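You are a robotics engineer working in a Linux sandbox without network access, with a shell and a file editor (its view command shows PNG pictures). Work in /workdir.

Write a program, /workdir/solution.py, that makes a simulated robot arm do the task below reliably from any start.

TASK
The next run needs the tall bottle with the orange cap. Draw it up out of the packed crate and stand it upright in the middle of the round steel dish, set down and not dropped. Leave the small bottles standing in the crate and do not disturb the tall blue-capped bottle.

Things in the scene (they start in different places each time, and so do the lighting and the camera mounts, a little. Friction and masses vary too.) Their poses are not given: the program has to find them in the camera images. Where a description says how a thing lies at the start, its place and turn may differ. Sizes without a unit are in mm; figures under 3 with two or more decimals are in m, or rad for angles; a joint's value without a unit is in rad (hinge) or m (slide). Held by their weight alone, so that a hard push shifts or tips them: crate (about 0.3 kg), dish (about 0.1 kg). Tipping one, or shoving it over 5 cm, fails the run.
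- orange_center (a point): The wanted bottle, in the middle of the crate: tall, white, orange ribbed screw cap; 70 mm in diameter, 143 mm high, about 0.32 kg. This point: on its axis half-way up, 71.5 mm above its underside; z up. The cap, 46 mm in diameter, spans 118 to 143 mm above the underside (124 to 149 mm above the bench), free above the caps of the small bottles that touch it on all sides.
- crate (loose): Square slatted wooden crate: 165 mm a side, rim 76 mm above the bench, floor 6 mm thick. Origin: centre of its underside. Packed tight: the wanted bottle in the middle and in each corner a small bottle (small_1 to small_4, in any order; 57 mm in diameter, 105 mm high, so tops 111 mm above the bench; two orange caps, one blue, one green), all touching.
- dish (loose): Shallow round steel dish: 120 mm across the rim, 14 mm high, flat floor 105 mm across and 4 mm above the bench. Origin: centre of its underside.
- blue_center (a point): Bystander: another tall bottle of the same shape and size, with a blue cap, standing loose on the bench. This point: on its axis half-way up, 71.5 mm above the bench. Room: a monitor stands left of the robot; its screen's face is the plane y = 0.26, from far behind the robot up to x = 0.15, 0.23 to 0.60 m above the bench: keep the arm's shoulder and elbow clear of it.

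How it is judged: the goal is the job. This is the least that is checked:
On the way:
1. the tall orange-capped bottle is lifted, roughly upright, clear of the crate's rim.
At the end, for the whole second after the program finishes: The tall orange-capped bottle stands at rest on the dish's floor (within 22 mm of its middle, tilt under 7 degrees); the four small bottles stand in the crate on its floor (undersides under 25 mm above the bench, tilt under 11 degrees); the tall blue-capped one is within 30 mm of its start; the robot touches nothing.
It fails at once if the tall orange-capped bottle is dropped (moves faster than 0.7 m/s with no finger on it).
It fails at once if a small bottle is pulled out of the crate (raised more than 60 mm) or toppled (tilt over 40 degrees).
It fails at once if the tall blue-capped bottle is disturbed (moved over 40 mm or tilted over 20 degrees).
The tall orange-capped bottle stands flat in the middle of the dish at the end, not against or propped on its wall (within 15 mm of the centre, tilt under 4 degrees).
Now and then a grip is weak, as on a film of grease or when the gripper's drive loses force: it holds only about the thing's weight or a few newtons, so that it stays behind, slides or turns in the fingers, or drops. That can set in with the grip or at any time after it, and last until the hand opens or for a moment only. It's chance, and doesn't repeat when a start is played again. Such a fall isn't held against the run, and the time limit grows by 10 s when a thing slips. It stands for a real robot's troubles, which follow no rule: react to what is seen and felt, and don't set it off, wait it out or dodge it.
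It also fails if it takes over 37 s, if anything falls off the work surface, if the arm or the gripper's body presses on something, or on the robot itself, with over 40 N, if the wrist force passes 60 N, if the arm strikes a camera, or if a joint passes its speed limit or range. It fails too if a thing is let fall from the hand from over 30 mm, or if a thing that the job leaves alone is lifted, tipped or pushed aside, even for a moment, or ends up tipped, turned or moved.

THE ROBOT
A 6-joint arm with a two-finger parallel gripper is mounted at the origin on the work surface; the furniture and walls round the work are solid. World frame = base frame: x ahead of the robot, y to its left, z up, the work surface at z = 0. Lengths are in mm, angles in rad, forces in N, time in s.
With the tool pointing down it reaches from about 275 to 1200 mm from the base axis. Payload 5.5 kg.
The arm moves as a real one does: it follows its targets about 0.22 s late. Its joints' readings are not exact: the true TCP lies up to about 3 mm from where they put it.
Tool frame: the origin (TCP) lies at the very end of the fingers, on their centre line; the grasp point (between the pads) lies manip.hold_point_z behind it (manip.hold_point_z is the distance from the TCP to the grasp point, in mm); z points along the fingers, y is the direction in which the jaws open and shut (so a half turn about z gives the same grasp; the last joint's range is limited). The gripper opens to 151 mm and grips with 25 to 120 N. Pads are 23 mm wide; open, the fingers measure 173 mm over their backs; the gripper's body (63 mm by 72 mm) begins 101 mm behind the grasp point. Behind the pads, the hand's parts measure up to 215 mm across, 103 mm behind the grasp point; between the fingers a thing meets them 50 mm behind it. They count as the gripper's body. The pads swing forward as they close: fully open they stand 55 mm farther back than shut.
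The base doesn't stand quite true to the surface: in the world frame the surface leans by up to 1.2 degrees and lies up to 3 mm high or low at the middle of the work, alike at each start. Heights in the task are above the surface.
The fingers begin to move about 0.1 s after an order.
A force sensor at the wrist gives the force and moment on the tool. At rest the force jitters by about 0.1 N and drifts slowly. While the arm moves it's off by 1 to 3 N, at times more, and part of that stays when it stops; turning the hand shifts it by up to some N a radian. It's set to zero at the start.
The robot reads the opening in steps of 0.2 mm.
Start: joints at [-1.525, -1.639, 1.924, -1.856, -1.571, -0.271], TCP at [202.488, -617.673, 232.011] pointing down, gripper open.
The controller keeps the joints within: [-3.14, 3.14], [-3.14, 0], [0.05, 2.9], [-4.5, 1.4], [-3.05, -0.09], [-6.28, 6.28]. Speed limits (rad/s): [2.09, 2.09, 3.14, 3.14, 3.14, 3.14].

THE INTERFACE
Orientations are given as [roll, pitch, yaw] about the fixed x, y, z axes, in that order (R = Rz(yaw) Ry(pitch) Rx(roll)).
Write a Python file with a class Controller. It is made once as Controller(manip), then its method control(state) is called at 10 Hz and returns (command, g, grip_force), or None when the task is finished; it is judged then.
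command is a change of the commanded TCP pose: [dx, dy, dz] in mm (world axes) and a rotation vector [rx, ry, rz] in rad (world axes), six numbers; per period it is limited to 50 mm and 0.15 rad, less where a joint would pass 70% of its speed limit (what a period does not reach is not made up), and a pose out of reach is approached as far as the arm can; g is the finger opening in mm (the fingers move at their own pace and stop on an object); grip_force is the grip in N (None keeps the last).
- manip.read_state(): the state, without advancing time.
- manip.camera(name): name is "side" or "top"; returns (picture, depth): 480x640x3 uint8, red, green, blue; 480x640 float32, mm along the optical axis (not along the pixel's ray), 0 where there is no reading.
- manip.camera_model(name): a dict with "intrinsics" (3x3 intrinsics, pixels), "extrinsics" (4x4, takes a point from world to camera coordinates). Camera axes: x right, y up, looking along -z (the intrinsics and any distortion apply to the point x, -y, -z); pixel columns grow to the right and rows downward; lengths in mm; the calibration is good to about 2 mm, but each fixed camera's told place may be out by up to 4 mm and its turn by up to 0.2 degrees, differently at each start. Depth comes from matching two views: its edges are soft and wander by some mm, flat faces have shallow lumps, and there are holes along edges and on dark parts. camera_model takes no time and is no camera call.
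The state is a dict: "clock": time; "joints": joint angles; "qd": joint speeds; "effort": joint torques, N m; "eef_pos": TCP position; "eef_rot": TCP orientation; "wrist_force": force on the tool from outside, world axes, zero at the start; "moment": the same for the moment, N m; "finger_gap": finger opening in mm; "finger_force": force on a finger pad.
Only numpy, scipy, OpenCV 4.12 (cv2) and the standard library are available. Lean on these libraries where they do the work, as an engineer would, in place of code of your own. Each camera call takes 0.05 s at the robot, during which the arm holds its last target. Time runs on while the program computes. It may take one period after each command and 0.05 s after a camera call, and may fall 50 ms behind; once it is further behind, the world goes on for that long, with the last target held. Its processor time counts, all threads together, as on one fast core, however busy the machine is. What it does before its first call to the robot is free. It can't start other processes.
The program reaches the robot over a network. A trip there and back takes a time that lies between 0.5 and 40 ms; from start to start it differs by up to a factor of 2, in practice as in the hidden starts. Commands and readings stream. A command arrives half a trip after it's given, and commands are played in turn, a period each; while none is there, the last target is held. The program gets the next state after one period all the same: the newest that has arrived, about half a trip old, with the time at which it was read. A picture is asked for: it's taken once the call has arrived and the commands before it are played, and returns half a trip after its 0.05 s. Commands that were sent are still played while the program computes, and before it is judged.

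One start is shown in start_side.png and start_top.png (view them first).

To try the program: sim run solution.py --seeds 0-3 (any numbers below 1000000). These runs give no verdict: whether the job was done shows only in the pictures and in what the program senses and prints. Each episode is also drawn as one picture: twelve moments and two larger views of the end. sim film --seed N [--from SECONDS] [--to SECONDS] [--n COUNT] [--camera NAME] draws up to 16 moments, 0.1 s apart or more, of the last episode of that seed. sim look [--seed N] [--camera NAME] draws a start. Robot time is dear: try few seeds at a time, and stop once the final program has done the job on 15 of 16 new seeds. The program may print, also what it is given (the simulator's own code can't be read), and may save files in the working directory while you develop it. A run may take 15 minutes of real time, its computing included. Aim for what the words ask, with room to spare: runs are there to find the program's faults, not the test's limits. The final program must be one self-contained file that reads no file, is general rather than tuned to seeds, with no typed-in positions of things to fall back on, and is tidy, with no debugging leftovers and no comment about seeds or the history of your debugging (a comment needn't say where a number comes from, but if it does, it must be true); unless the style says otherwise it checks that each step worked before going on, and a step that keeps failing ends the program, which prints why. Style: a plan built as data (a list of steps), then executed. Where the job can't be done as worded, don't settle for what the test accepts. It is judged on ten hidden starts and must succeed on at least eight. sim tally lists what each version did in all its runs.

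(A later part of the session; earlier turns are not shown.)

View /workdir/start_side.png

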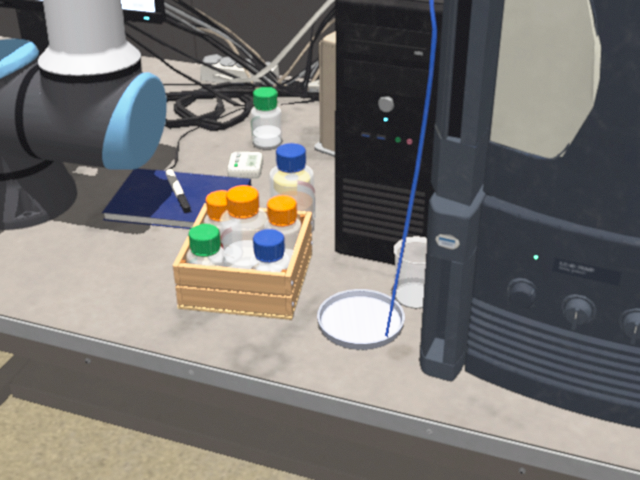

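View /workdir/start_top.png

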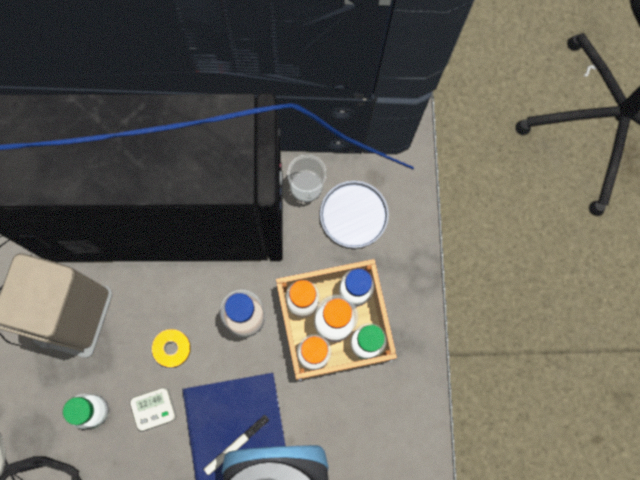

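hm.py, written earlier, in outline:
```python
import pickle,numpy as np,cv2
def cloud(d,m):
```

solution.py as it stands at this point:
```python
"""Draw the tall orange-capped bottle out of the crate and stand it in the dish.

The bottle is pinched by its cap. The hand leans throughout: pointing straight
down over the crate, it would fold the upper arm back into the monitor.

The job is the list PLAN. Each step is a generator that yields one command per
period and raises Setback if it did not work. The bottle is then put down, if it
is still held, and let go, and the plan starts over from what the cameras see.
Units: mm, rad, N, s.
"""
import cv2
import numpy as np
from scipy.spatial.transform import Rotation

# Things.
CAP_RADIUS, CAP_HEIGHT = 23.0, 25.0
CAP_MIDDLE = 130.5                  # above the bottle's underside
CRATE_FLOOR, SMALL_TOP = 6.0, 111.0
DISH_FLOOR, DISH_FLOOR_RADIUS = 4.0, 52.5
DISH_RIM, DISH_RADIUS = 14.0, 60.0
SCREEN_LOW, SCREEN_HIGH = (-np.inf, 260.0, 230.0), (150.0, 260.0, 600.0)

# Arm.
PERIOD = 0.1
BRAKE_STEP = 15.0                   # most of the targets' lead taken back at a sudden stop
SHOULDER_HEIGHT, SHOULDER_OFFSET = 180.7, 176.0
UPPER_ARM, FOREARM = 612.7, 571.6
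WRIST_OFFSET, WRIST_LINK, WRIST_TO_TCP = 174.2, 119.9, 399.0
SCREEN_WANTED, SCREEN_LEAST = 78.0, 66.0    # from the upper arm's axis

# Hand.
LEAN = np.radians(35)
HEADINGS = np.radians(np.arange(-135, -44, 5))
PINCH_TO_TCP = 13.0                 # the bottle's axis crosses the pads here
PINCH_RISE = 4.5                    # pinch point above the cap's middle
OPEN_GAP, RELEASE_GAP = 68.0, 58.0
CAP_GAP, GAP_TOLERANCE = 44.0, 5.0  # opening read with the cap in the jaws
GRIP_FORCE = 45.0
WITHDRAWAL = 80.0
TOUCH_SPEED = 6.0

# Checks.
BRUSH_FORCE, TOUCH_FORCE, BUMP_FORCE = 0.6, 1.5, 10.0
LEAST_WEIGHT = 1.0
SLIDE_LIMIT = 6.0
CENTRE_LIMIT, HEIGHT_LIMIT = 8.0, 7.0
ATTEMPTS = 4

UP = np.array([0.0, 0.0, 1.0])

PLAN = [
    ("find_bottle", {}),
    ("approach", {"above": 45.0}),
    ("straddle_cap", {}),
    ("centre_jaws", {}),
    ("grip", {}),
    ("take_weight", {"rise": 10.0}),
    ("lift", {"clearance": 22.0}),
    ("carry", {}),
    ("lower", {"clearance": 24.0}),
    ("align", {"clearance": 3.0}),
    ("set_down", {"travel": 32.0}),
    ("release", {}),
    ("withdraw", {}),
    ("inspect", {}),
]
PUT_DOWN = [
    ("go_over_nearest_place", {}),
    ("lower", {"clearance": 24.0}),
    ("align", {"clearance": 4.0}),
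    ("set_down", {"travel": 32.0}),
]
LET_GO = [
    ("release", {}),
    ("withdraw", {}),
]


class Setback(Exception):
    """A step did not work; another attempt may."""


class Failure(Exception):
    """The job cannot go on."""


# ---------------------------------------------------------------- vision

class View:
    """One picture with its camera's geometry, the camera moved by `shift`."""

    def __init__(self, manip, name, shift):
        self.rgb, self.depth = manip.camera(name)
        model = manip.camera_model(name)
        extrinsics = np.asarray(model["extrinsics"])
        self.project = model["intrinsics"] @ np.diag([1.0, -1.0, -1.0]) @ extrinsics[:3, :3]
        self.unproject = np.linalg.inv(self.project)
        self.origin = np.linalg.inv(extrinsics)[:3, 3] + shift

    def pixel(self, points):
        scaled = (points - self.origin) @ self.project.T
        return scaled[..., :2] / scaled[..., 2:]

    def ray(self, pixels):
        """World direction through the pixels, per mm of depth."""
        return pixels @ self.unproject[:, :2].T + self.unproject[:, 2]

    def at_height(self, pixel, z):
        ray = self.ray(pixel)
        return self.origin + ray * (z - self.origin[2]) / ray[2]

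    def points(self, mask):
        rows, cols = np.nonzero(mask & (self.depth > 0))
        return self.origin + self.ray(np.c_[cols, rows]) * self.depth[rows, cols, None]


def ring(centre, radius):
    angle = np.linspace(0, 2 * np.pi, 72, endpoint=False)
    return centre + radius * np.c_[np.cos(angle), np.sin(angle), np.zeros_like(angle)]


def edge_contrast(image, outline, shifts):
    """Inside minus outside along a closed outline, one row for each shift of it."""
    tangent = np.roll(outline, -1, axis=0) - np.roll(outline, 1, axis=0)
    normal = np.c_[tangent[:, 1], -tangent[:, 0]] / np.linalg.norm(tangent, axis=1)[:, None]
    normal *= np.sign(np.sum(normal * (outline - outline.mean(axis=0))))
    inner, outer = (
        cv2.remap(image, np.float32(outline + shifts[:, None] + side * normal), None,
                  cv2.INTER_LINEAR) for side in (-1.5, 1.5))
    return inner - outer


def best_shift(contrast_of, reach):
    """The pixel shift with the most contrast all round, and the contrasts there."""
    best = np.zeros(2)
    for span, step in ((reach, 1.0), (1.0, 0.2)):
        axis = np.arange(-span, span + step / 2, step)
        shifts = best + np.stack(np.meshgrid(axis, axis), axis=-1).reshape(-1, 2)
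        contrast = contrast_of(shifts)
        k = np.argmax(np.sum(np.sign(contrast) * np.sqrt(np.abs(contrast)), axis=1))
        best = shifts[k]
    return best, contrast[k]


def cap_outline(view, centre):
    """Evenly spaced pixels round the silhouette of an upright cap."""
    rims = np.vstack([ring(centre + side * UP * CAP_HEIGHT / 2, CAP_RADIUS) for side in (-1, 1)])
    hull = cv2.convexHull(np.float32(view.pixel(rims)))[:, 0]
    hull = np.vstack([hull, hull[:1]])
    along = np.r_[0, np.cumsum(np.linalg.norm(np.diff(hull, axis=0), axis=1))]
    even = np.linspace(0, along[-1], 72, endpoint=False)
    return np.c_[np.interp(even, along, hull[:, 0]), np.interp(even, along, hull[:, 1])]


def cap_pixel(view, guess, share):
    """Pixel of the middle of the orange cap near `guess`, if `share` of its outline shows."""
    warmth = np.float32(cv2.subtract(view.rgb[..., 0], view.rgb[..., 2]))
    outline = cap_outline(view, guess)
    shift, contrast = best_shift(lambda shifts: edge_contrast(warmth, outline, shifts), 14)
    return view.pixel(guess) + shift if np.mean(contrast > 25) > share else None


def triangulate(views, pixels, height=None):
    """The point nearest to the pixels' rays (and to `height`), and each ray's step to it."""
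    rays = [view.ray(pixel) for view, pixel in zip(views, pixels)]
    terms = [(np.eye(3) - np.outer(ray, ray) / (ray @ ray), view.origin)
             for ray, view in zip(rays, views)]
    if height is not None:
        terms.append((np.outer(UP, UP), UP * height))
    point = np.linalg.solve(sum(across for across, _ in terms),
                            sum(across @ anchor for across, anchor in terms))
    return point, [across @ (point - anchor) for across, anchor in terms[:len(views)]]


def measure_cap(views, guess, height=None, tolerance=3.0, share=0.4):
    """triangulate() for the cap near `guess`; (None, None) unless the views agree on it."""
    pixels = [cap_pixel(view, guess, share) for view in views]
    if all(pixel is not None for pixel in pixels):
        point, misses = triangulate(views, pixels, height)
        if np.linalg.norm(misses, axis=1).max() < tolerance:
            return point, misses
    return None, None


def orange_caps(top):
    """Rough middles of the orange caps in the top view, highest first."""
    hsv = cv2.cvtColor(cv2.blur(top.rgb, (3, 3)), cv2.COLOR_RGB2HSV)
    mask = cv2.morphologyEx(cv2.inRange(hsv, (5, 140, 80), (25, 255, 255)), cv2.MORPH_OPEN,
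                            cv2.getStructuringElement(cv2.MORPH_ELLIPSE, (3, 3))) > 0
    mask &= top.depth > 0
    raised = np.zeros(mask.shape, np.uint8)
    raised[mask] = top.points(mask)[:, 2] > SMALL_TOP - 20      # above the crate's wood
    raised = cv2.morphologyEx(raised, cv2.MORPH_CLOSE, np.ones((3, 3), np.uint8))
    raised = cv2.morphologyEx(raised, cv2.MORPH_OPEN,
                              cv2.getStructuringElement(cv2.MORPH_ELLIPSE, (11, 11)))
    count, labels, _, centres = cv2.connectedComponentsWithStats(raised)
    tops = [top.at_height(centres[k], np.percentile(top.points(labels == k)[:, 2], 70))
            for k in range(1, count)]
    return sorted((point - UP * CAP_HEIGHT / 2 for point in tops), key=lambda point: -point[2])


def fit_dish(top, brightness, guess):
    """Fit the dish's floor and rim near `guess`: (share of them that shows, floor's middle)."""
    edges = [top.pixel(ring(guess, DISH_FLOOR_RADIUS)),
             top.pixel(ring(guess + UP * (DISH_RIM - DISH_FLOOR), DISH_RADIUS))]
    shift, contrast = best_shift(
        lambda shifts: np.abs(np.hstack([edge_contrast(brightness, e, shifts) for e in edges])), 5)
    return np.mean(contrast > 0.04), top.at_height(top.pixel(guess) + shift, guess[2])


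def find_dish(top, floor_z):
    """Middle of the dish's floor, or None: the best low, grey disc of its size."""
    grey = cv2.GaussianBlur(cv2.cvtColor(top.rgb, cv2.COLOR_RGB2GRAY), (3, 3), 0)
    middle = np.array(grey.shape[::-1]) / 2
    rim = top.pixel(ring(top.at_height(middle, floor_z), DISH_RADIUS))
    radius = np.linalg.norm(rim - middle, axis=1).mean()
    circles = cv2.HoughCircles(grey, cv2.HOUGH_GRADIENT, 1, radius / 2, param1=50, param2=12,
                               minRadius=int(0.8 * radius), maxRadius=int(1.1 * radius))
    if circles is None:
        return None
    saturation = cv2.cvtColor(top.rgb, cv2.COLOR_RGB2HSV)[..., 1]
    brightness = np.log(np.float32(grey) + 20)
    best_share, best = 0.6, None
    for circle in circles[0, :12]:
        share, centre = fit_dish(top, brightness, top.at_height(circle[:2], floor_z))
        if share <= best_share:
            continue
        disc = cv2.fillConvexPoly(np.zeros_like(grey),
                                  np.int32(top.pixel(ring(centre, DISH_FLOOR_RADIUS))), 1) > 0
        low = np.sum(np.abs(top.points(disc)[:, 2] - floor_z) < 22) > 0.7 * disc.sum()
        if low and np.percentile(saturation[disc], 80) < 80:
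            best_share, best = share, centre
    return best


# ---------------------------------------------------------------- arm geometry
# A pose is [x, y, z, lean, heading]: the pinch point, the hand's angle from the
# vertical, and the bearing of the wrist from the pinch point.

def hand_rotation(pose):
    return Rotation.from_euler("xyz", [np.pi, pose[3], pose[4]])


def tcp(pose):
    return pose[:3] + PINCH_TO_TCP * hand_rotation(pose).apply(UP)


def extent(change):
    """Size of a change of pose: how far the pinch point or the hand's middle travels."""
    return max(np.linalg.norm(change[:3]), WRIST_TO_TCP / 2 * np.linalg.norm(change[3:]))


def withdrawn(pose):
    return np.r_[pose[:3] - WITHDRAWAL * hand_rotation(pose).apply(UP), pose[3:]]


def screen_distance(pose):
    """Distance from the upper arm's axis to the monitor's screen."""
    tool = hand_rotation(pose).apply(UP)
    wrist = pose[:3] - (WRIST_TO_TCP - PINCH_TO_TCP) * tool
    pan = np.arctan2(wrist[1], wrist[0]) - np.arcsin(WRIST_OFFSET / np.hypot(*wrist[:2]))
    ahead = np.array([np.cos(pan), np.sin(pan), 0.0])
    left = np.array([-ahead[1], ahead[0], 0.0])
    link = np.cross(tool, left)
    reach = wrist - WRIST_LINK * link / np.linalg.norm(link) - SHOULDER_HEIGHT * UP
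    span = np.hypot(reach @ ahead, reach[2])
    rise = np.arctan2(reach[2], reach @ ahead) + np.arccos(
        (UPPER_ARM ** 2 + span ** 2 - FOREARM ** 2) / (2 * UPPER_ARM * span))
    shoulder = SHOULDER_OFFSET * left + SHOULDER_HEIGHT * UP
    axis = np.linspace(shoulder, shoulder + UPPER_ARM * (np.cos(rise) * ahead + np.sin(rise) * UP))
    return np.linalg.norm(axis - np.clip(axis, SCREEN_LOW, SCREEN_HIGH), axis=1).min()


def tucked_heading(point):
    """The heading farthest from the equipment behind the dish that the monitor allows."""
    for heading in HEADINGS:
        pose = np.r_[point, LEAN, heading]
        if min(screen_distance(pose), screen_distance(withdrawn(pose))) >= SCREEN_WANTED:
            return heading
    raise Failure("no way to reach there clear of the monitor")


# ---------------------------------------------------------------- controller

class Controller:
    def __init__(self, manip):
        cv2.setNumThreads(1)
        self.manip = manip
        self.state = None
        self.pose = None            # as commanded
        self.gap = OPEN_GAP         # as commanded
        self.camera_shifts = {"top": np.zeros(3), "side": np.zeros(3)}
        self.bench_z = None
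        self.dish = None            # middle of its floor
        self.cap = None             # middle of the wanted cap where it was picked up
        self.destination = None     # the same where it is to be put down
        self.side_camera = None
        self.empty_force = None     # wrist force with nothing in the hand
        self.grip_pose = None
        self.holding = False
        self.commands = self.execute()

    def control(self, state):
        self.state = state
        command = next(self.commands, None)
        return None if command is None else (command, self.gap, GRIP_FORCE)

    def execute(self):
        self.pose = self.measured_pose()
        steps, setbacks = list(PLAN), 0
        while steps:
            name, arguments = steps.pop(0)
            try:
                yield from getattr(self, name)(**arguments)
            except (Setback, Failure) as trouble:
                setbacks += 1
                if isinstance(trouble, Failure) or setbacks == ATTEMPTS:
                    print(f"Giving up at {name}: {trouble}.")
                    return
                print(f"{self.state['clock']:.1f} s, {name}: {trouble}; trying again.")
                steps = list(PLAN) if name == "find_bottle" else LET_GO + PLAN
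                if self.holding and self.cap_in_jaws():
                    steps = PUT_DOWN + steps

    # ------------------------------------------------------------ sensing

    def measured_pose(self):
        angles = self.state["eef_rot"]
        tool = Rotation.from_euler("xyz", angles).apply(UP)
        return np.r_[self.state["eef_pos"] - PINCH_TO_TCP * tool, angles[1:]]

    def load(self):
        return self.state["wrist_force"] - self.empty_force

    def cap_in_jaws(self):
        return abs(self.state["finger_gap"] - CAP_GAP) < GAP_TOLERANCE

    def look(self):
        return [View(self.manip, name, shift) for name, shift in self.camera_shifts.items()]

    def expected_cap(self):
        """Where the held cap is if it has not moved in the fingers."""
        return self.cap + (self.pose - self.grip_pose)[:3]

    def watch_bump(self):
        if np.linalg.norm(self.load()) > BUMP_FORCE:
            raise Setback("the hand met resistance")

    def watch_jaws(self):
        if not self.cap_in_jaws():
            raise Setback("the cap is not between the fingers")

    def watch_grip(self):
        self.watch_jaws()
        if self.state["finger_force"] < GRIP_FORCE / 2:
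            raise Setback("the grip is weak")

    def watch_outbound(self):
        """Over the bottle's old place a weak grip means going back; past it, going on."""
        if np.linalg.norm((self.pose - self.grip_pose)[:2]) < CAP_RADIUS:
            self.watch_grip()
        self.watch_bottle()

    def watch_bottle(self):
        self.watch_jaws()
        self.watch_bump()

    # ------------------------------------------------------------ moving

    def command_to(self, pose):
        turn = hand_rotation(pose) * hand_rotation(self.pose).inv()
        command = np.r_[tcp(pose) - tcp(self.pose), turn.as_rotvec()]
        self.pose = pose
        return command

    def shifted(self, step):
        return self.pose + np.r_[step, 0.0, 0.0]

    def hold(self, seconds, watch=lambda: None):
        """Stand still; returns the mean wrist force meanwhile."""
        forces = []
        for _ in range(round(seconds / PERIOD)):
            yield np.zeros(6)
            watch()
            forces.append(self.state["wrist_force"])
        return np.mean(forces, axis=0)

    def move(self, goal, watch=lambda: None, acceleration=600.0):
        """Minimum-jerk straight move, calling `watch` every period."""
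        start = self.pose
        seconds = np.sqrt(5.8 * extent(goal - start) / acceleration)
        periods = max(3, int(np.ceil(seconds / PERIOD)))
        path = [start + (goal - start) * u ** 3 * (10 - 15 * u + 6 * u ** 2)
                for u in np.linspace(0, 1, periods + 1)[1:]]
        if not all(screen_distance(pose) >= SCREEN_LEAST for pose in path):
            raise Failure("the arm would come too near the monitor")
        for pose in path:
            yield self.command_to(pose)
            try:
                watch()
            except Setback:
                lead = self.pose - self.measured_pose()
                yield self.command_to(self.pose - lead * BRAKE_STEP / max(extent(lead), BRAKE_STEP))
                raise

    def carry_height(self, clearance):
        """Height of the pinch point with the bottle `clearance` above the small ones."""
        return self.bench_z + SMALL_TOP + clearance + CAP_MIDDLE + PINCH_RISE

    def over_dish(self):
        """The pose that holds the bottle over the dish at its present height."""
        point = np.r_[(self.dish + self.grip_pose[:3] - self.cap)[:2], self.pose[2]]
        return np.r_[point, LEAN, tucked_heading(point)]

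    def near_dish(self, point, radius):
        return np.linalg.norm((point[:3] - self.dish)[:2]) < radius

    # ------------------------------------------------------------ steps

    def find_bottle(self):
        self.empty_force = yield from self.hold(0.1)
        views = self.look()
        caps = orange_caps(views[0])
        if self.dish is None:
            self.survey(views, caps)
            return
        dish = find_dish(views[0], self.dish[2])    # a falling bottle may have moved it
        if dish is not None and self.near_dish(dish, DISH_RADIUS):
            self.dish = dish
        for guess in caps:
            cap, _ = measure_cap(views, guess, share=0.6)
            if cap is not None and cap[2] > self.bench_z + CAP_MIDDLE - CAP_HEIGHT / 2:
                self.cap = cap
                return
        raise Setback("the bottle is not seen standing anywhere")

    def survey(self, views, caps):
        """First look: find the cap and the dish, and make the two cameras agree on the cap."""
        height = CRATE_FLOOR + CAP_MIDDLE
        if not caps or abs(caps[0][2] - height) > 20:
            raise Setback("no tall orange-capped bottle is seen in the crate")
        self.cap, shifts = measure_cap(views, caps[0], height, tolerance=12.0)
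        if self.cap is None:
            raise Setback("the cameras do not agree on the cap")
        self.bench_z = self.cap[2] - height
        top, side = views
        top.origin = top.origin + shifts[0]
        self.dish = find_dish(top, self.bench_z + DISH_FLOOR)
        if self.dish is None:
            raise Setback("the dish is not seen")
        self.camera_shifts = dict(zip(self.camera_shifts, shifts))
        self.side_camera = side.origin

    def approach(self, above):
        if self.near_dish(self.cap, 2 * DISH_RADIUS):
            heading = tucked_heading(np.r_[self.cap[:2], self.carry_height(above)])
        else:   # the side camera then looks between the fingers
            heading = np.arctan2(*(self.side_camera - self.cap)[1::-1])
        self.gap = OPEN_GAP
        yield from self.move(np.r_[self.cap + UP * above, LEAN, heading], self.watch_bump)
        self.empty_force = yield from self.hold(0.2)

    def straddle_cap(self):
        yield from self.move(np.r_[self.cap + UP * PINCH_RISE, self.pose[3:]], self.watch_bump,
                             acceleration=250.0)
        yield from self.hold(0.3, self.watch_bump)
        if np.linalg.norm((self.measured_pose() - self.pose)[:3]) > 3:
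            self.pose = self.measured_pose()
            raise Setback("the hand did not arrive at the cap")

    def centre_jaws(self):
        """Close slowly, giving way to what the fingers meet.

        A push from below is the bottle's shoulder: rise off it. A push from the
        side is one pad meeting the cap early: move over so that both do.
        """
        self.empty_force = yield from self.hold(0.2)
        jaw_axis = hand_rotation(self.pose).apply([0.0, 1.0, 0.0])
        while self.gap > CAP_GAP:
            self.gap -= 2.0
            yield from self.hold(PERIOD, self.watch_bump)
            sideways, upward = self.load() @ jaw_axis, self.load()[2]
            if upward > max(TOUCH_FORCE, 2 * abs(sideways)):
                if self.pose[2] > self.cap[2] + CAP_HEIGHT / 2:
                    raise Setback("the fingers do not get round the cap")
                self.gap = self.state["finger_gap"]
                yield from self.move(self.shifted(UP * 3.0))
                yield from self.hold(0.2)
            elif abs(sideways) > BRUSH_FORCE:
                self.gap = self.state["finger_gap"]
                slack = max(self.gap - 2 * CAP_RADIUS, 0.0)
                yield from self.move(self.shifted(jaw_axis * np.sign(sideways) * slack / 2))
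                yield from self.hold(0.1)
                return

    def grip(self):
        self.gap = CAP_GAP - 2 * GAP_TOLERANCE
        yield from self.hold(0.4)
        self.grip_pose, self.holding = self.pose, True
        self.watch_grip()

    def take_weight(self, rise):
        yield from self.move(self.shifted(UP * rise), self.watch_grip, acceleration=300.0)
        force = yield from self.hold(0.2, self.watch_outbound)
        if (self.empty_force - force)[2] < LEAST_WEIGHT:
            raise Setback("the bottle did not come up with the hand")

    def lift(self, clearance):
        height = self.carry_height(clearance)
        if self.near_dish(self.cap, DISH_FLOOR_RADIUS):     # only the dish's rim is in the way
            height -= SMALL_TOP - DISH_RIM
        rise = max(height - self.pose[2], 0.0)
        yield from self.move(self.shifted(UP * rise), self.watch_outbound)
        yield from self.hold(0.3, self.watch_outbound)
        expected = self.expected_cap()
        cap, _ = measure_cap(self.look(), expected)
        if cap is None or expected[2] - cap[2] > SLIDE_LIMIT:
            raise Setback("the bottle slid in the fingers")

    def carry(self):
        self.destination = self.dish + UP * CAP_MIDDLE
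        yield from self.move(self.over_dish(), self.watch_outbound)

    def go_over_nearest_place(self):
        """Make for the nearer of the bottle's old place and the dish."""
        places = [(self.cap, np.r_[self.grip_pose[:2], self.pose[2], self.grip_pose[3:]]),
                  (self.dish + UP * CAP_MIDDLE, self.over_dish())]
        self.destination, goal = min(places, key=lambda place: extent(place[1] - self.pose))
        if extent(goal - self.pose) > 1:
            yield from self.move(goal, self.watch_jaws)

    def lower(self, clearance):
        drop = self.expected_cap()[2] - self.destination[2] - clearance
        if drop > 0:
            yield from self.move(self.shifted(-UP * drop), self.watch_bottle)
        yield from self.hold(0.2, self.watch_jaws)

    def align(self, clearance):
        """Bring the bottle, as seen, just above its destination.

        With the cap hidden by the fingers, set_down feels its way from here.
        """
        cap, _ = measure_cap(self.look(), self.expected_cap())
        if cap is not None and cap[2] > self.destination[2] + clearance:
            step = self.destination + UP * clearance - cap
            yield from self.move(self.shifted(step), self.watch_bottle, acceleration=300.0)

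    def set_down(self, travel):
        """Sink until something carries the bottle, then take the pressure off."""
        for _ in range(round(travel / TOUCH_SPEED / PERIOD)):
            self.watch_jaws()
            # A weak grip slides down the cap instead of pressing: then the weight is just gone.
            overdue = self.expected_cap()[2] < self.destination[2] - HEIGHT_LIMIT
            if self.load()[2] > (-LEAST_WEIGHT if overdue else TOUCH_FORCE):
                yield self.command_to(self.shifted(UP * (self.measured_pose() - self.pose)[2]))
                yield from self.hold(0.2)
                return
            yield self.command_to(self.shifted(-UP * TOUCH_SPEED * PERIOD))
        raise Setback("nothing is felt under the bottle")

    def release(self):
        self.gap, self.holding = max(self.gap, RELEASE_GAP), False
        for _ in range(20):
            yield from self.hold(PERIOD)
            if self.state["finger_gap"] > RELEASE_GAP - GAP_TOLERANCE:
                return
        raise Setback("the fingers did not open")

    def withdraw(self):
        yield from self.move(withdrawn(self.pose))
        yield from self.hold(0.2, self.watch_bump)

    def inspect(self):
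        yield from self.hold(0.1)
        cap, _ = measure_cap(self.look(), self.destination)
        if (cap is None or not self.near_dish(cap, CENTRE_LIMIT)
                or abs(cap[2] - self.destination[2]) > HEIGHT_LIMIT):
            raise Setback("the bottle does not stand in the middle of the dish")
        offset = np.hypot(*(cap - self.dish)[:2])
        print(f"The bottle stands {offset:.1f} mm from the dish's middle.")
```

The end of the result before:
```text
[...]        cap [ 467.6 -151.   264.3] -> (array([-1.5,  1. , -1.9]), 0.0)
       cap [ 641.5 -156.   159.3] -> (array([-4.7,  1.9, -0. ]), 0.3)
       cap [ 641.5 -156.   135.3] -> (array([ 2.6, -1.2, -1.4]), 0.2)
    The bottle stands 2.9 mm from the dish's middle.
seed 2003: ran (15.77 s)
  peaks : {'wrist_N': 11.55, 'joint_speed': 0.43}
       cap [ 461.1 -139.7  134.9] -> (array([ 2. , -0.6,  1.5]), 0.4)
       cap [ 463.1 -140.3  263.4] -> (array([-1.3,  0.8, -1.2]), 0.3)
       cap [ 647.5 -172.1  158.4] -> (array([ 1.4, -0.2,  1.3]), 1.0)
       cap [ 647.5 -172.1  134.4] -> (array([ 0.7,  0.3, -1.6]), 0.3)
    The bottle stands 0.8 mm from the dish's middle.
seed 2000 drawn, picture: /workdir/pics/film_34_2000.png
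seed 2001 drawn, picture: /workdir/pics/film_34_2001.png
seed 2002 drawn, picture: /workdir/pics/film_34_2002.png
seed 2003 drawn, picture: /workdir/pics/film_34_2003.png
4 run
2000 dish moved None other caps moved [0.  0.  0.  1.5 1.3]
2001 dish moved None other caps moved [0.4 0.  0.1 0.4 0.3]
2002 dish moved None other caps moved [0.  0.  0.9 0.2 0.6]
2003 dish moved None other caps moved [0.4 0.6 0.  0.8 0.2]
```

```bash
cd /workdir; cat > dm.py <<'E'
import solution as S,glob,pickle,numpy as np
from hm import D
class M:
    def __init__(s,d):s.d=d
    def camera(s,n):return s.d[0]
    def camera_model(s,n):return s.d[1]
f0=S.fit_dish;L=[]
def f(*a):
    r=f0(*a);L.append(r);return r
S.fit_dish=f
def sh(d):
    L.clear();c=S.find_dish(S.View(M(d),'top',0),5)
    return None if c is None else round(float([s for s,p in L if p is c][0]),2)
print('starts',[sh((d['top'][0],d['top_m'])) for d in D])
print('shadow',[sh((d['top'][0],d['top_m'])) for d in pickle.load(open('t1.pkl','rb'))])
for r in sorted(glob.glob('runs/s*')):print(r,[sh(pickle.load(open(x,'rb'))) for x in sorted(glob.glob(r+'/*top.pkl'))])
E
python3 dm.py
```

```text
starts [0.98, 0.83, 0.97, 0.92, 0.89, 0.93, 0.98, 0.9, 0.97, 0.94, 0.88, 0.98, 1.0, 1.0, 0.93, 0.99]
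shadow [0.91, 0.94, 0.96, 0.89, None, None]
runs/s0 [0.99, 0.99, None, None]
runs/s10 [0.88, 0.94, None, None]
runs/s100 [0.93, 0.92, None, None]
runs/s101 [0.99, 0.99, 0.99, 0.99, None, None]
runs/s102 [0.97, 0.99, 0.97, 0.99, 0.97, None, None]
runs/s103 [0.98, 0.98, None, None, None, None, None, None]
runs/s12 [1.0, 0.99, 1.0, 0.99, None, 0.69]
runs/s2000 [0.82, 0.83, None, None]
runs/s2001 [1.0, 1.0, None, None]
runs/s2002 [0.97, 0.99, None, None]
runs/s2003 [1.0, 1.0, None, None]
runs/s4 [0.9, 0.84, None, None]
```

```bash
cd /workdir; python3 - <<'E'
s=open('solution.py').read()
for a,b in(("def find_dish(top, floor_z):","def find_dish(top, floor_z, least_share=0.6):"),("best_share, best = 0.6, None","best_share, best = least_share, None"),("find_dish(views[0], self.dish[2])    # a falling bottle may have moved it","find_dish(views[0], self.dish[2], least_share=0.8)   # a fall may have moved it")):
    assert a in s; s=s.replace(a,b)
open('solution.py','w').write(s)
E
sim run solution.py --seeds 3000-3003 | sed 's/(forces.*limit)//'; sim run solution.py --seeds 3004-3007 | sed 's/(forces.*limit)//'; sed -n '280,$p' solution.py
```

```text
seed 3000: ran (16.3 s)
  peaks : {'wrist_N': 9.05, 'joint_speed': 0.46}
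  printed:
    The bottle stands 2.4 mm from the dish's middle.
seed 3001: ran (15.79 s)
  peaks : {'wrist_N': 9.27, 'joint_speed': 0.43}
  printed:
    The bottle stands 0.6 mm from the dish's middle.
seed 3002: ran (16.27 s)
  peaks : {'wrist_N': 11.25, 'joint_speed': 0.41}
  printed:
    The bottle stands 2.4 mm from the dish's middle.
seed 3003: ran (16.27 s)
  peaks : {'wrist_N': 10.19, 'joint_speed': 0.42}
  printed:
    The bottle stands 1.8 mm from the dish's middle.
seed 3000 drawn, picture: /workdir/pics/film_38_3000.png
seed 3001 drawn, picture: /workdir/pics/film_38_3001.png
seed 3002 drawn, picture: /workdir/pics/film_38_3002.png
seed 3003 drawn, picture: /workdir/pics/film_38_3003.png
4 run
seed 3004: ran (16.4 s)
  peaks : {'wrist_N': 9.28, 'joint_speed': 0.42}
  printed:
    The bottle stands 2.5 mm from the dish's middle.
seed 3005: ran (16.08 s)
  peaks : {'wrist_N': 9.31, 'joint_speed': 0.47}
  printed:
    The bottle stands 2.4 mm from the dish's middle.
seed 3006: ran (16.07 s)
  peaks : {'wrist_N': 9.25, 'joint_speed': 0.44}
  printed:
    The bottle stands 2.3 mm from the dish's middle.
seed 3007: ran (15.89 s)
  peaks : {'wrist_N': 9.03, 'joint_speed': 0.41}
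  printed:
    The bottle stands 2.7 mm from the dish's middle.
seed 3004 drawn, picture: /workdir/pics/film_42_3004.png
seed 3005 drawn, picture: /workdir/pics/film_42_3005.png
seed 3006 drawn, picture: /workdir/pics/film_42_3006.png
seed 3007 drawn, picture: /workdir/pics/film_42_3007.png
4 run
    raise Failure("no way to reach there clear of the monitor")


# ---------------------------------------------------------------- controller

class Controller:
    def __init__(self, manip):
        cv2.setNumThreads(1)
        self.manip = manip
        self.state = None
        self.pose = None            # as commanded
        self.gap = OPEN_GAP         # as commanded
        self.camera_shifts = {"top": np.zeros(3), "side": np.zeros(3)}
        self.bench_z = None
        self.dish = None            # middle of its floor
        self.cap = None             # middle of the wanted cap where it was picked up
        self.destination = None     # the same where it is to be put down
        self.side_camera = None
        self.empty_force = None     # wrist force with nothing in the hand
        self.grip_pose = None
        self.holding = False
        self.commands = self.execute()

    def control(self, state):
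        self.state = state
        command = next(self.commands, None)
        return None if command is None else (command, self.gap, GRIP_FORCE)

    def execute(self):
        self.pose = self.measured_pose()
        steps, setbacks = list(PLAN), 0
        while steps:
            name, arguments = steps.pop(0)
            try:
                yield from getattr(self, name)(**arguments)
            except (Setback, Failure) as trouble:
                setbacks += 1
                if isinstance(trouble, Failure) or setbacks == ATTEMPTS:
                    print(f"Giving up at {name}: {trouble}.")
                    return
                print(f"{self.state['clock']:.1f} s, {name}: {trouble}; trying again.")
                steps = list(PLAN) if name == "find_bottle" else LET_GO + PLAN
                if self.holding and self.cap_in_jaws():
                    steps = PUT_DOWN + steps

    # ------------------------------------------------------------ sensing

    def measured_pose(self):
        angles = self.state["eef_rot"]
        tool = Rotation.from_euler("xyz", angles).apply(UP)
        return np.r_[self.state["eef_pos"] - PINCH_TO_TCP * tool, angles[1:]]

    def load(self):
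        return self.state["wrist_force"] - self.empty_force

    def cap_in_jaws(self):
        return abs(self.state["finger_gap"] - CAP_GAP) < GAP_TOLERANCE

    def look(self):
        return [View(self.manip, name, shift) for name, shift in self.camera_shifts.items()]

    def expected_cap(self):
        """Where the held cap is if it has not moved in the fingers."""
        return self.cap + (self.pose - self.grip_pose)[:3]

    def watch_bump(self):
        if np.linalg.norm(self.load()) > BUMP_FORCE:
            raise Setback("the hand met resistance")

    def watch_jaws(self):
        if not self.cap_in_jaws():
            raise Setback("the cap is not between the fingers")

    def watch_grip(self):
        self.watch_jaws()
        if self.state["finger_force"] < GRIP_FORCE / 2:
            raise Setback("the grip is weak")

    def watch_outbound(self):
        """Over the bottle's old place a weak grip means going back; past it, going on."""
        if np.linalg.norm((self.pose - self.grip_pose)[:2]) < CAP_RADIUS:
            self.watch_grip()
        self.watch_bottle()

    def watch_bottle(self):
        self.watch_jaws()
        self.watch_bump()

    # ------------------------------------------------------------ moving

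    def command_to(self, pose):
        turn = hand_rotation(pose) * hand_rotation(self.pose).inv()
        command = np.r_[tcp(pose) - tcp(self.pose), turn.as_rotvec()]
        self.pose = pose
        return command

    def shifted(self, step):
        return self.pose + np.r_[step, 0.0, 0.0]

    def hold(self, seconds, watch=lambda: None):
        """Stand still; returns the mean wrist force meanwhile."""
        forces = []
        for _ in range(round(seconds / PERIOD)):
            yield np.zeros(6)
            watch()
            forces.append(self.state["wrist_force"])
        return np.mean(forces, axis=0)

    def move(self, goal, watch=lambda: None, acceleration=600.0):
        """Minimum-jerk straight move, calling `watch` every period."""
        start = self.pose
        seconds = np.sqrt(5.8 * extent(goal - start) / acceleration)
        periods = max(3, int(np.ceil(seconds / PERIOD)))
        path = [start + (goal - start) * u ** 3 * (10 - 15 * u + 6 * u ** 2)
                for u in np.linspace(0, 1, periods + 1)[1:]]
        if not all(screen_distance(pose) >= SCREEN_LEAST for pose in path):
            raise Failure("the arm would come too near the monitor")
        for pose in path:
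            yield self.command_to(pose)
            try:
                watch()
            except Setback:
                lead = self.pose - self.measured_pose()
                yield self.command_to(self.pose - lead * BRAKE_STEP / max(extent(lead), BRAKE_STEP))
                raise

    def carry_height(self, clearance):
        """Height of the pinch point with the bottle `clearance` above the small ones."""
        return self.bench_z + SMALL_TOP + clearance + CAP_MIDDLE + PINCH_RISE

    def over_dish(self):
        """The pose that holds the bottle over the dish at its present height."""
        point = np.r_[(self.dish + self.grip_pose[:3] - self.cap)[:2], self.pose[2]]
        return np.r_[point, LEAN, tucked_heading(point)]

    def near_dish(self, point, radius):
        return np.linalg.norm((point[:3] - self.dish)[:2]) < radius

    # ------------------------------------------------------------ steps

    def find_bottle(self):
        self.empty_force = yield from self.hold(0.1)
        views = self.look()
        caps = orange_caps(views[0])
        if self.dish is None:
            self.survey(views, caps)
            return
        dish = find_dish(views[0], self.dish[2], least_share=0.8)   # a fall may have moved it
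        if dish is not None and self.near_dish(dish, DISH_RADIUS):
            self.dish = dish
        for guess in caps:
            cap, _ = measure_cap(views, guess, share=0.6)
            if cap is not None and cap[2] > self.bench_z + CAP_MIDDLE - CAP_HEIGHT / 2:
                self.cap = cap
                return
        raise Setback("the bottle is not seen standing anywhere")

    def survey(self, views, caps):
        """First look: find the cap and the dish, and make the two cameras agree on the cap."""
        height = CRATE_FLOOR + CAP_MIDDLE
        if not caps or abs(caps[0][2] - height) > 20:
            raise Setback("no tall orange-capped bottle is seen in the crate")
        self.cap, shifts = measure_cap(views, caps[0], height, tolerance=12.0)
        if self.cap is None:
            raise Setback("the cameras do not agree on the cap")
        self.bench_z = self.cap[2] - height
        top, side = views
        top.origin = top.origin + shifts[0]
        self.dish = find_dish(top, self.bench_z + DISH_FLOOR)
        if self.dish is None:
            raise Setback("the dish is not seen")
        self.camera_shifts = dict(zip(self.camera_shifts, shifts))
        self.side_camera = side.origin

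    def approach(self, above):
        if self.near_dish(self.cap, 2 * DISH_RADIUS):
            heading = tucked_heading(np.r_[self.cap[:2], self.carry_height(above)])
        else:   # the side camera then looks between the fingers
            heading = np.arctan2(*(self.side_camera - self.cap)[1::-1])
        self.gap = OPEN_GAP
        yield from self.move(np.r_[self.cap + UP * above, LEAN, heading], self.watch_bump)
        self.empty_force = yield from self.hold(0.2)

    def straddle_cap(self):
        yield from self.move(np.r_[self.cap + UP * PINCH_RISE, self.pose[3:]], self.watch_bump,
                             acceleration=250.0)
        yield from self.hold(0.3, self.watch_bump)
        if np.linalg.norm((self.measured_pose() - self.pose)[:3]) > 3:
            self.pose = self.measured_pose()
            raise Setback("the hand did not arrive at the cap")

    def centre_jaws(self):
        """Close slowly, giving way to what the fingers meet.

        A push from below is the bottle's shoulder: rise off it. A push from the
        side is one pad meeting the cap early: move over so that both do.
        """
        self.empty_force = yield from self.hold(0.2)
        jaw_axis = hand_rotation(self.pose).apply([0.0, 1.0, 0.0])
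        while self.gap > CAP_GAP:
            self.gap -= 2.0
            yield from self.hold(PERIOD, self.watch_bump)
            sideways, upward = self.load() @ jaw_axis, self.load()[2]
            if upward > max(TOUCH_FORCE, 2 * abs(sideways)):
                if self.pose[2] > self.cap[2] + CAP_HEIGHT / 2:
                    raise Setback("the fingers do not get round the cap")
                self.gap = self.state["finger_gap"]
                yield from self.move(self.shifted(UP * 3.0))
                yield from self.hold(0.2)
            elif abs(sideways) > BRUSH_FORCE:
                self.gap = self.state["finger_gap"]
                slack = max(self.gap - 2 * CAP_RADIUS, 0.0)
                yield from self.move(self.shifted(jaw_axis * np.sign(sideways) * slack / 2))
                yield from self.hold(0.1)
                return

    def grip(self):
        self.gap = CAP_GAP - 2 * GAP_TOLERANCE
        yield from self.hold(0.4)
        self.grip_pose, self.holding = self.pose, True
        self.watch_grip()

    def take_weight(self, rise):
        yield from self.move(self.shifted(UP * rise), self.watch_grip, acceleration=300.0)
        force = yield from self.hold(0.2, self.watch_outbound)
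        if (self.empty_force - force)[2] < LEAST_WEIGHT:
            raise Setback("the bottle did not come up with the hand")

    def lift(self, clearance):
        height = self.carry_height(clearance)
        if self.near_dish(self.cap, DISH_FLOOR_RADIUS):     # only the dish's rim is in the way
            height -= SMALL_TOP - DISH_RIM
        rise = max(height - self.pose[2], 0.0)
        yield from self.move(self.shifted(UP * rise), self.watch_outbound)
        yield from self.hold(0.3, self.watch_outbound)
        expected = self.expected_cap()
        cap, _ = measure_cap(self.look(), expected)
        if cap is None or expected[2] - cap[2] > SLIDE_LIMIT:
            raise Setback("the bottle slid in the fingers")

    def carry(self):
        self.destination = self.dish + UP * CAP_MIDDLE
        yield from self.move(self.over_dish(), self.watch_outbound)

    def go_over_nearest_place(self):
        """Make for the nearer of the bottle's old place and the dish."""
        places = [(self.cap, np.r_[self.grip_pose[:2], self.pose[2], self.grip_pose[3:]]),
                  (self.dish + UP * CAP_MIDDLE, self.over_dish())]
        self.destination, goal = min(places, key=lambda place: extent(place[1] - self.pose))
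        if extent(goal - self.pose) > 1:
            yield from self.move(goal, self.watch_jaws)

    def lower(self, clearance):
        drop = self.expected_cap()[2] - self.destination[2] - clearance
        if drop > 0:
            yield from self.move(self.shifted(-UP * drop), self.watch_bottle)
        yield from self.hold(0.2, self.watch_jaws)

    def align(self, clearance):
        """Bring the bottle, as seen, just above its destination.

        With the cap hidden by the fingers, set_down feels its way from here.
        """
        cap, _ = measure_cap(self.look(), self.expected_cap())
        if cap is not None and cap[2] > self.destination[2] + clearance:
            step = self.destination + UP * clearance - cap
            yield from self.move(self.shifted(step), self.watch_bottle, acceleration=300.0)

    def set_down(self, travel):
        """Sink until something carries the bottle, then take the pressure off."""
        for _ in range(round(travel / TOUCH_SPEED / PERIOD)):
            self.watch_jaws()
            # A weak grip slides down the cap instead of pressing: then the weight is just gone.
            overdue = self.expected_cap()[2] < self.destination[2] - HEIGHT_LIMIT
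            if self.load()[2] > (-LEAST_WEIGHT if overdue else TOUCH_FORCE):
                yield self.command_to(self.shifted(UP * (self.measured_pose() - self.pose)[2]))
                yield from self.hold(0.2)
                return
            yield self.command_to(self.shifted(-UP * TOUCH_SPEED * PERIOD))
        raise Setback("nothing is felt under the bottle")

    def release(self):
        self.gap, self.holding = max(self.gap, RELEASE_GAP), False
        for _ in range(20):
            yield from self.hold(PERIOD)
            if self.state["finger_gap"] > RELEASE_GAP - GAP_TOLERANCE:
                return
        raise Setback("the fingers did not open")

    def withdraw(self):
        yield from self.move(withdrawn(self.pose))
        yield from self.hold(0.2, self.watch_bump)

    def inspect(self):
        yield from self.hold(0.1)
        cap, _ = measure_cap(self.look(), self.destination)
        if (cap is None or not self.near_dish(cap, CENTRE_LIMIT)
                or abs(cap[2] - self.destination[2]) > HEIGHT_LIMIT):
            raise Setback("the bottle does not stand in the middle of the dish")
        offset = np.hypot(*(cap - self.dish)[:2])
        print(f"The bottle stands {offset:.1f} mm from the dish's middle.")
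```

```bash
cd /workdir; sim run solution.py --seeds 3008-3011 | sed 's/(forces.*limit)//'; sim run solution.py --seeds 3012-3015 | sed 's/(forces.*limit)//'
python3 - <<'E'
import cv2,glob,numpy as np
I=[]
for s in range(3000,3016):
    im=cv2.imread(glob.glob(f'pics/film_*_{s}.png')[-1])[675:]
    t=np.hstack([im[110:390,170:440],im[90:370,120:430]]).copy();cv2.putText(t,str(s),(3,18),0,.6,(0,255,255),2);I.append(t)
I+=[I[0]*0]*2
cv2.imwrite('o.png',np.vstack([np.hstack(I[i:i+3]) for i in range(0,18,3)]))
E
sim tally
```

View /workdir/o.png

```text
seed 3008: ran (16.21 s)
  peaks : {'wrist_N': 8.9, 'joint_speed': 0.43}
  printed:
    The bottle stands 0.7 mm from the dish's middle.
seed 3009: ran (15.67 s)
  peaks : {'wrist_N': 10.06, 'joint_speed': 0.43}
  printed:
    The bottle stands 1.9 mm from the dish's middle.
seed 3010: ran (16.2 s)
  peaks : {'wrist_N': 11.12, 'joint_speed': 0.38}
  printed:
    The bottle stands 1.6 mm from the dish's middle.
seed 3011: ran (15.77 s)
  peaks : {'wrist_N': 9.65, 'joint_speed': 0.43}
  printed:
    The bottle stands 2.2 mm from the dish's middle.
seed 3008 drawn, picture: /workdir/pics/film_46_3008.png
seed 3009 drawn, picture: /workdir/pics/film_46_3009.png
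seed 3010 drawn, picture: /workdir/pics/film_46_3010.png
seed 3011 drawn, picture: /workdir/pics/film_46_3011.png
4 run
seed 3012: ran (15.47 s)
  peaks : {'wrist_N': 9.58, 'joint_speed': 0.39}
  printed:
    The bottle stands 1.8 mm from the dish's middle.
seed 3013: ran (22.94 s)
  peaks : {'wrist_N': 9.94, 'joint_speed': 0.45}
  printed:
    6.2 s, take_weight: the grip is weak; trying again.
    The bottle stands 1.7 mm from the dish's middle.
seed 3014: ran (16.28 s)
  peaks : {'wrist_N': 10.12, 'joint_speed': 0.43}
  printed:
    The bottle stands 2.9 mm from the dish's middle.
seed 3015: ran (16.08 s)
  peaks : {'wrist_N': 10.17, 'joint_speed': 0.42}
  printed:
    The bottle stands 2.3 mm from the dish's middle.
seed 3012 drawn, picture: /workdir/pics/film_50_3012.png
seed 3013 drawn, picture: /workdir/pics/film_50_3013.png
seed 3014 drawn, picture: /workdir/pics/film_50_3014.png
seed 3015 drawn, picture: /workdir/pics/film_50_3015.png
4 run
version 1, grab.py: 6 runs, on seeds 0-5; peak wrist force 0 N, highest fall 0 mm, largest shift of a thing to be left alone 0 mm
version 2, grab.py: 10 runs, on seeds 6-15; peak wrist force 0 N, highest fall 0 mm, largest shift of a thing to be left alone 0 mm
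version 3, t1.py: 1 runs, on seeds 14; peak wrist force 6 N, highest fall 0 mm, largest shift of a thing to be left alone 0 mm
version 4, t1.py: 1 runs, on seeds 14; peak wrist force 15 N, highest fall 0 mm, largest shift of a thing to be left alone 0 mm
version 5, dbg.py: 4 runs, on seeds 0,4,10,12; peak wrist force 30 N, highest fall 0 mm, largest shift of a thing to be left alone 0 mm
version 6, dbg.py: 4 runs, on seeds 100-103; peak wrist force 21 N, highest fall 0 mm, largest shift of a thing to be left alone 0 mm
version 7, dbg.py: 1 runs, on seeds 102; peak wrist force 0 N, highest fall 0 mm, largest shift of a thing to be left alone 0 mm
version 8, dbg.py: 1 runs, on seeds 103; peak wrist force 0 N, highest fall 0 mm, largest shift of a thing to be left alone 0 mm
version 9, dbg.py: 1 runs, on seeds 102; peak wrist force 17 N, highest fall 0 mm, largest shift of a thing to be left alone 0 mm
version 10, dbg.py: 1 runs, on seeds 103; peak wrist force 8 N, highest fall 1 mm, largest shift of a thing to be left alone 0 mm
version 11, dbg.py: 4 runs, on seeds 2000-2003; peak wrist force 12 N, highest fall 0 mm, largest shift of a thing to be left alone 0 mm
version 12, solution.py as it stands: 16 runs, on seeds 3000-3015; peak wrist force 11 N, highest fall 0 mm, largest shift of a thing to be left alone 0 mm
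```

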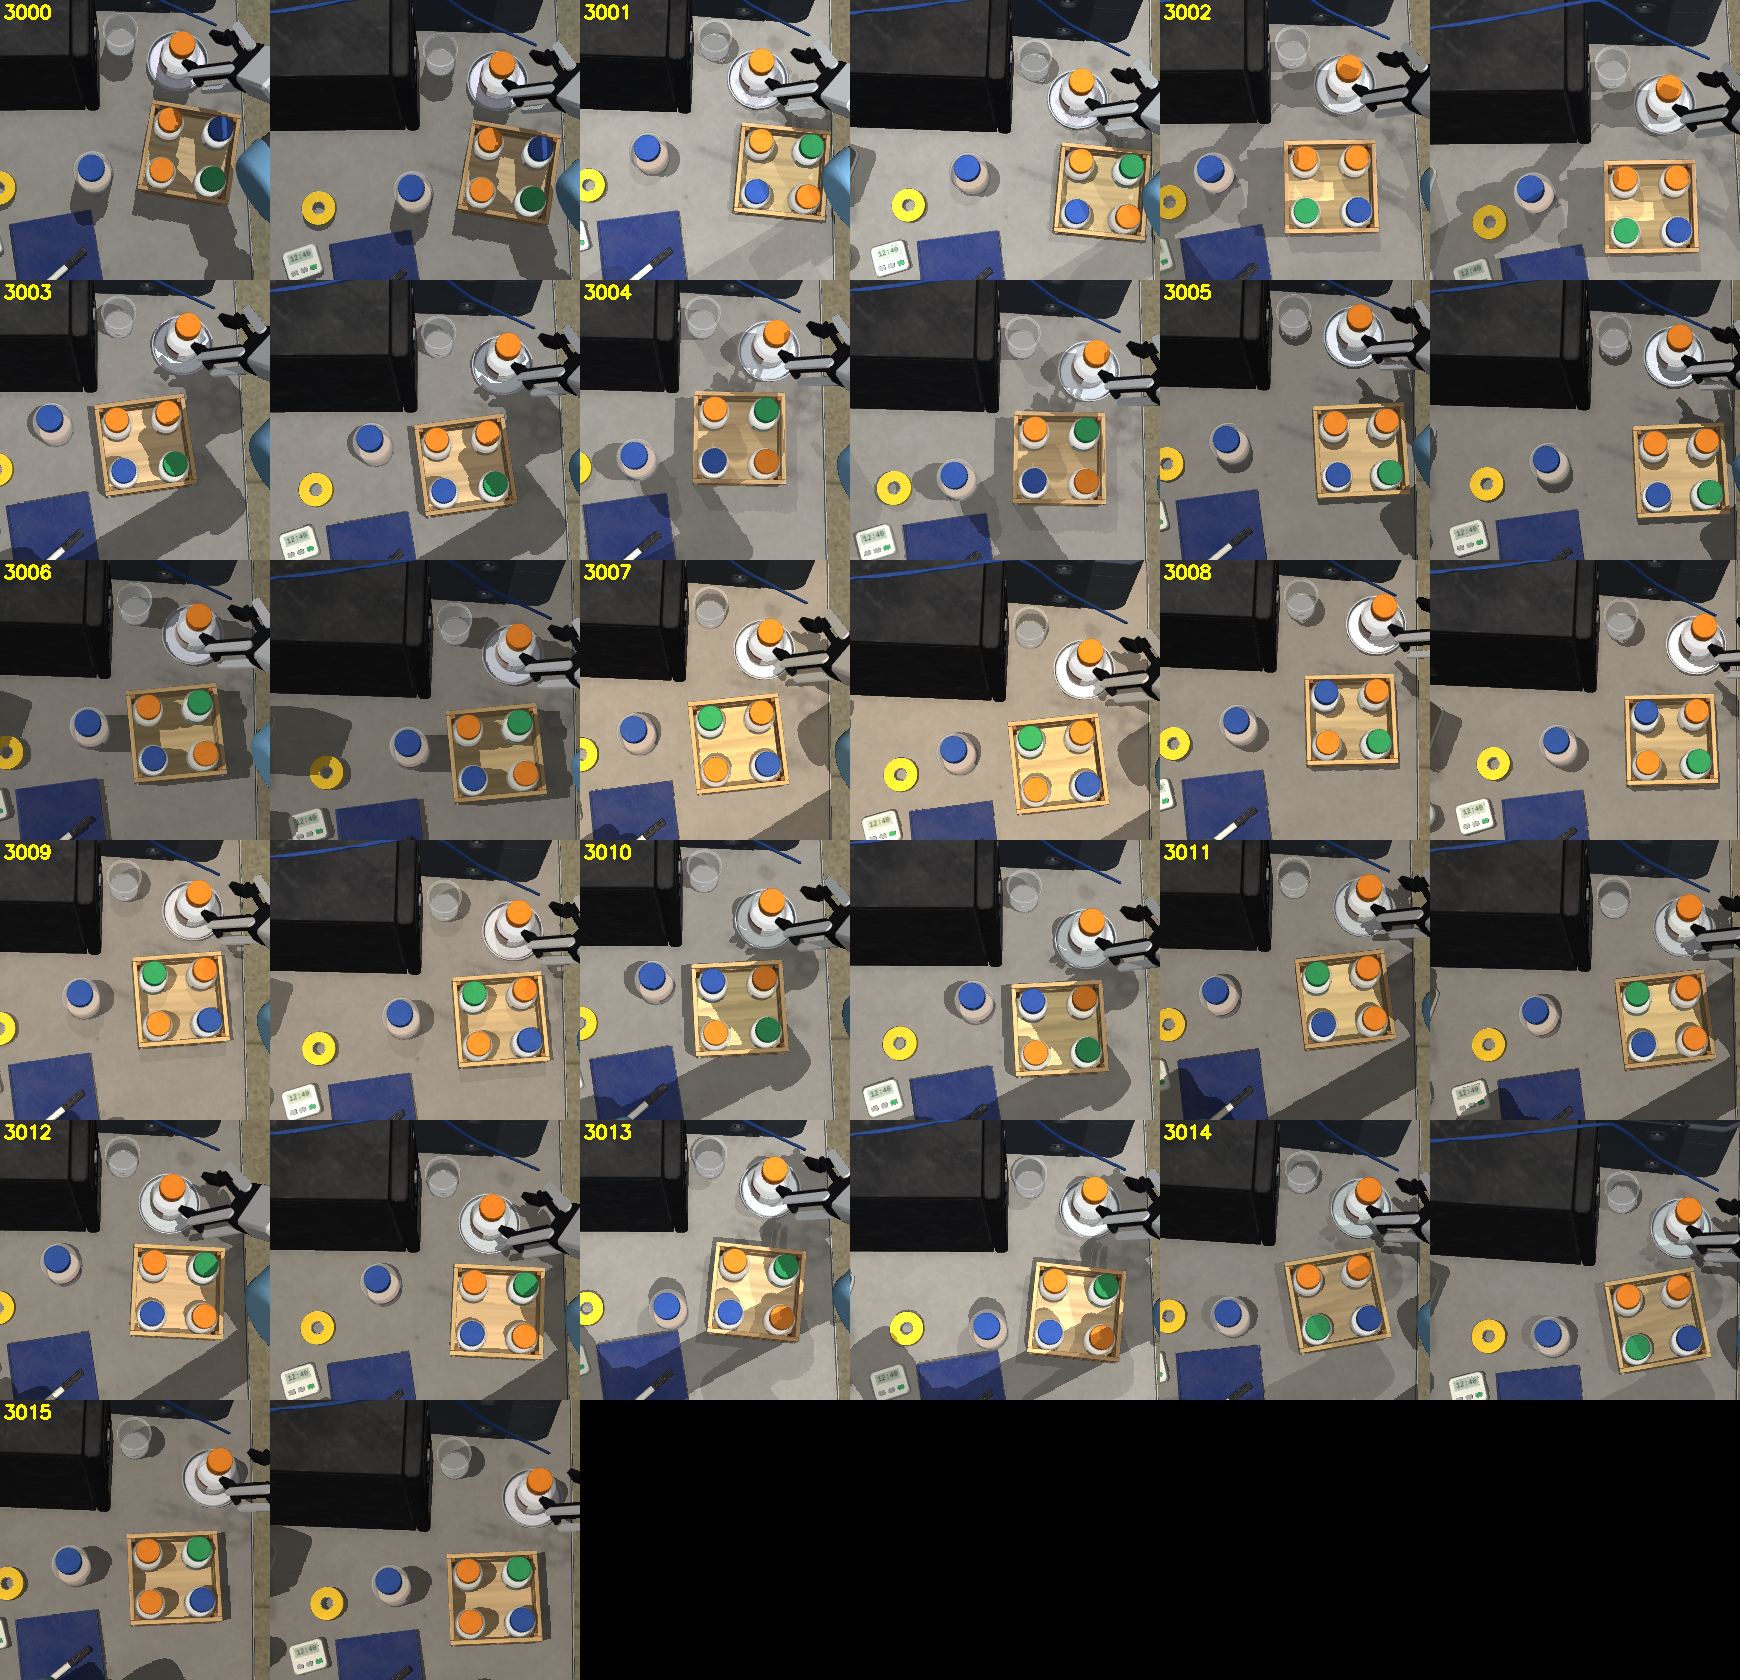

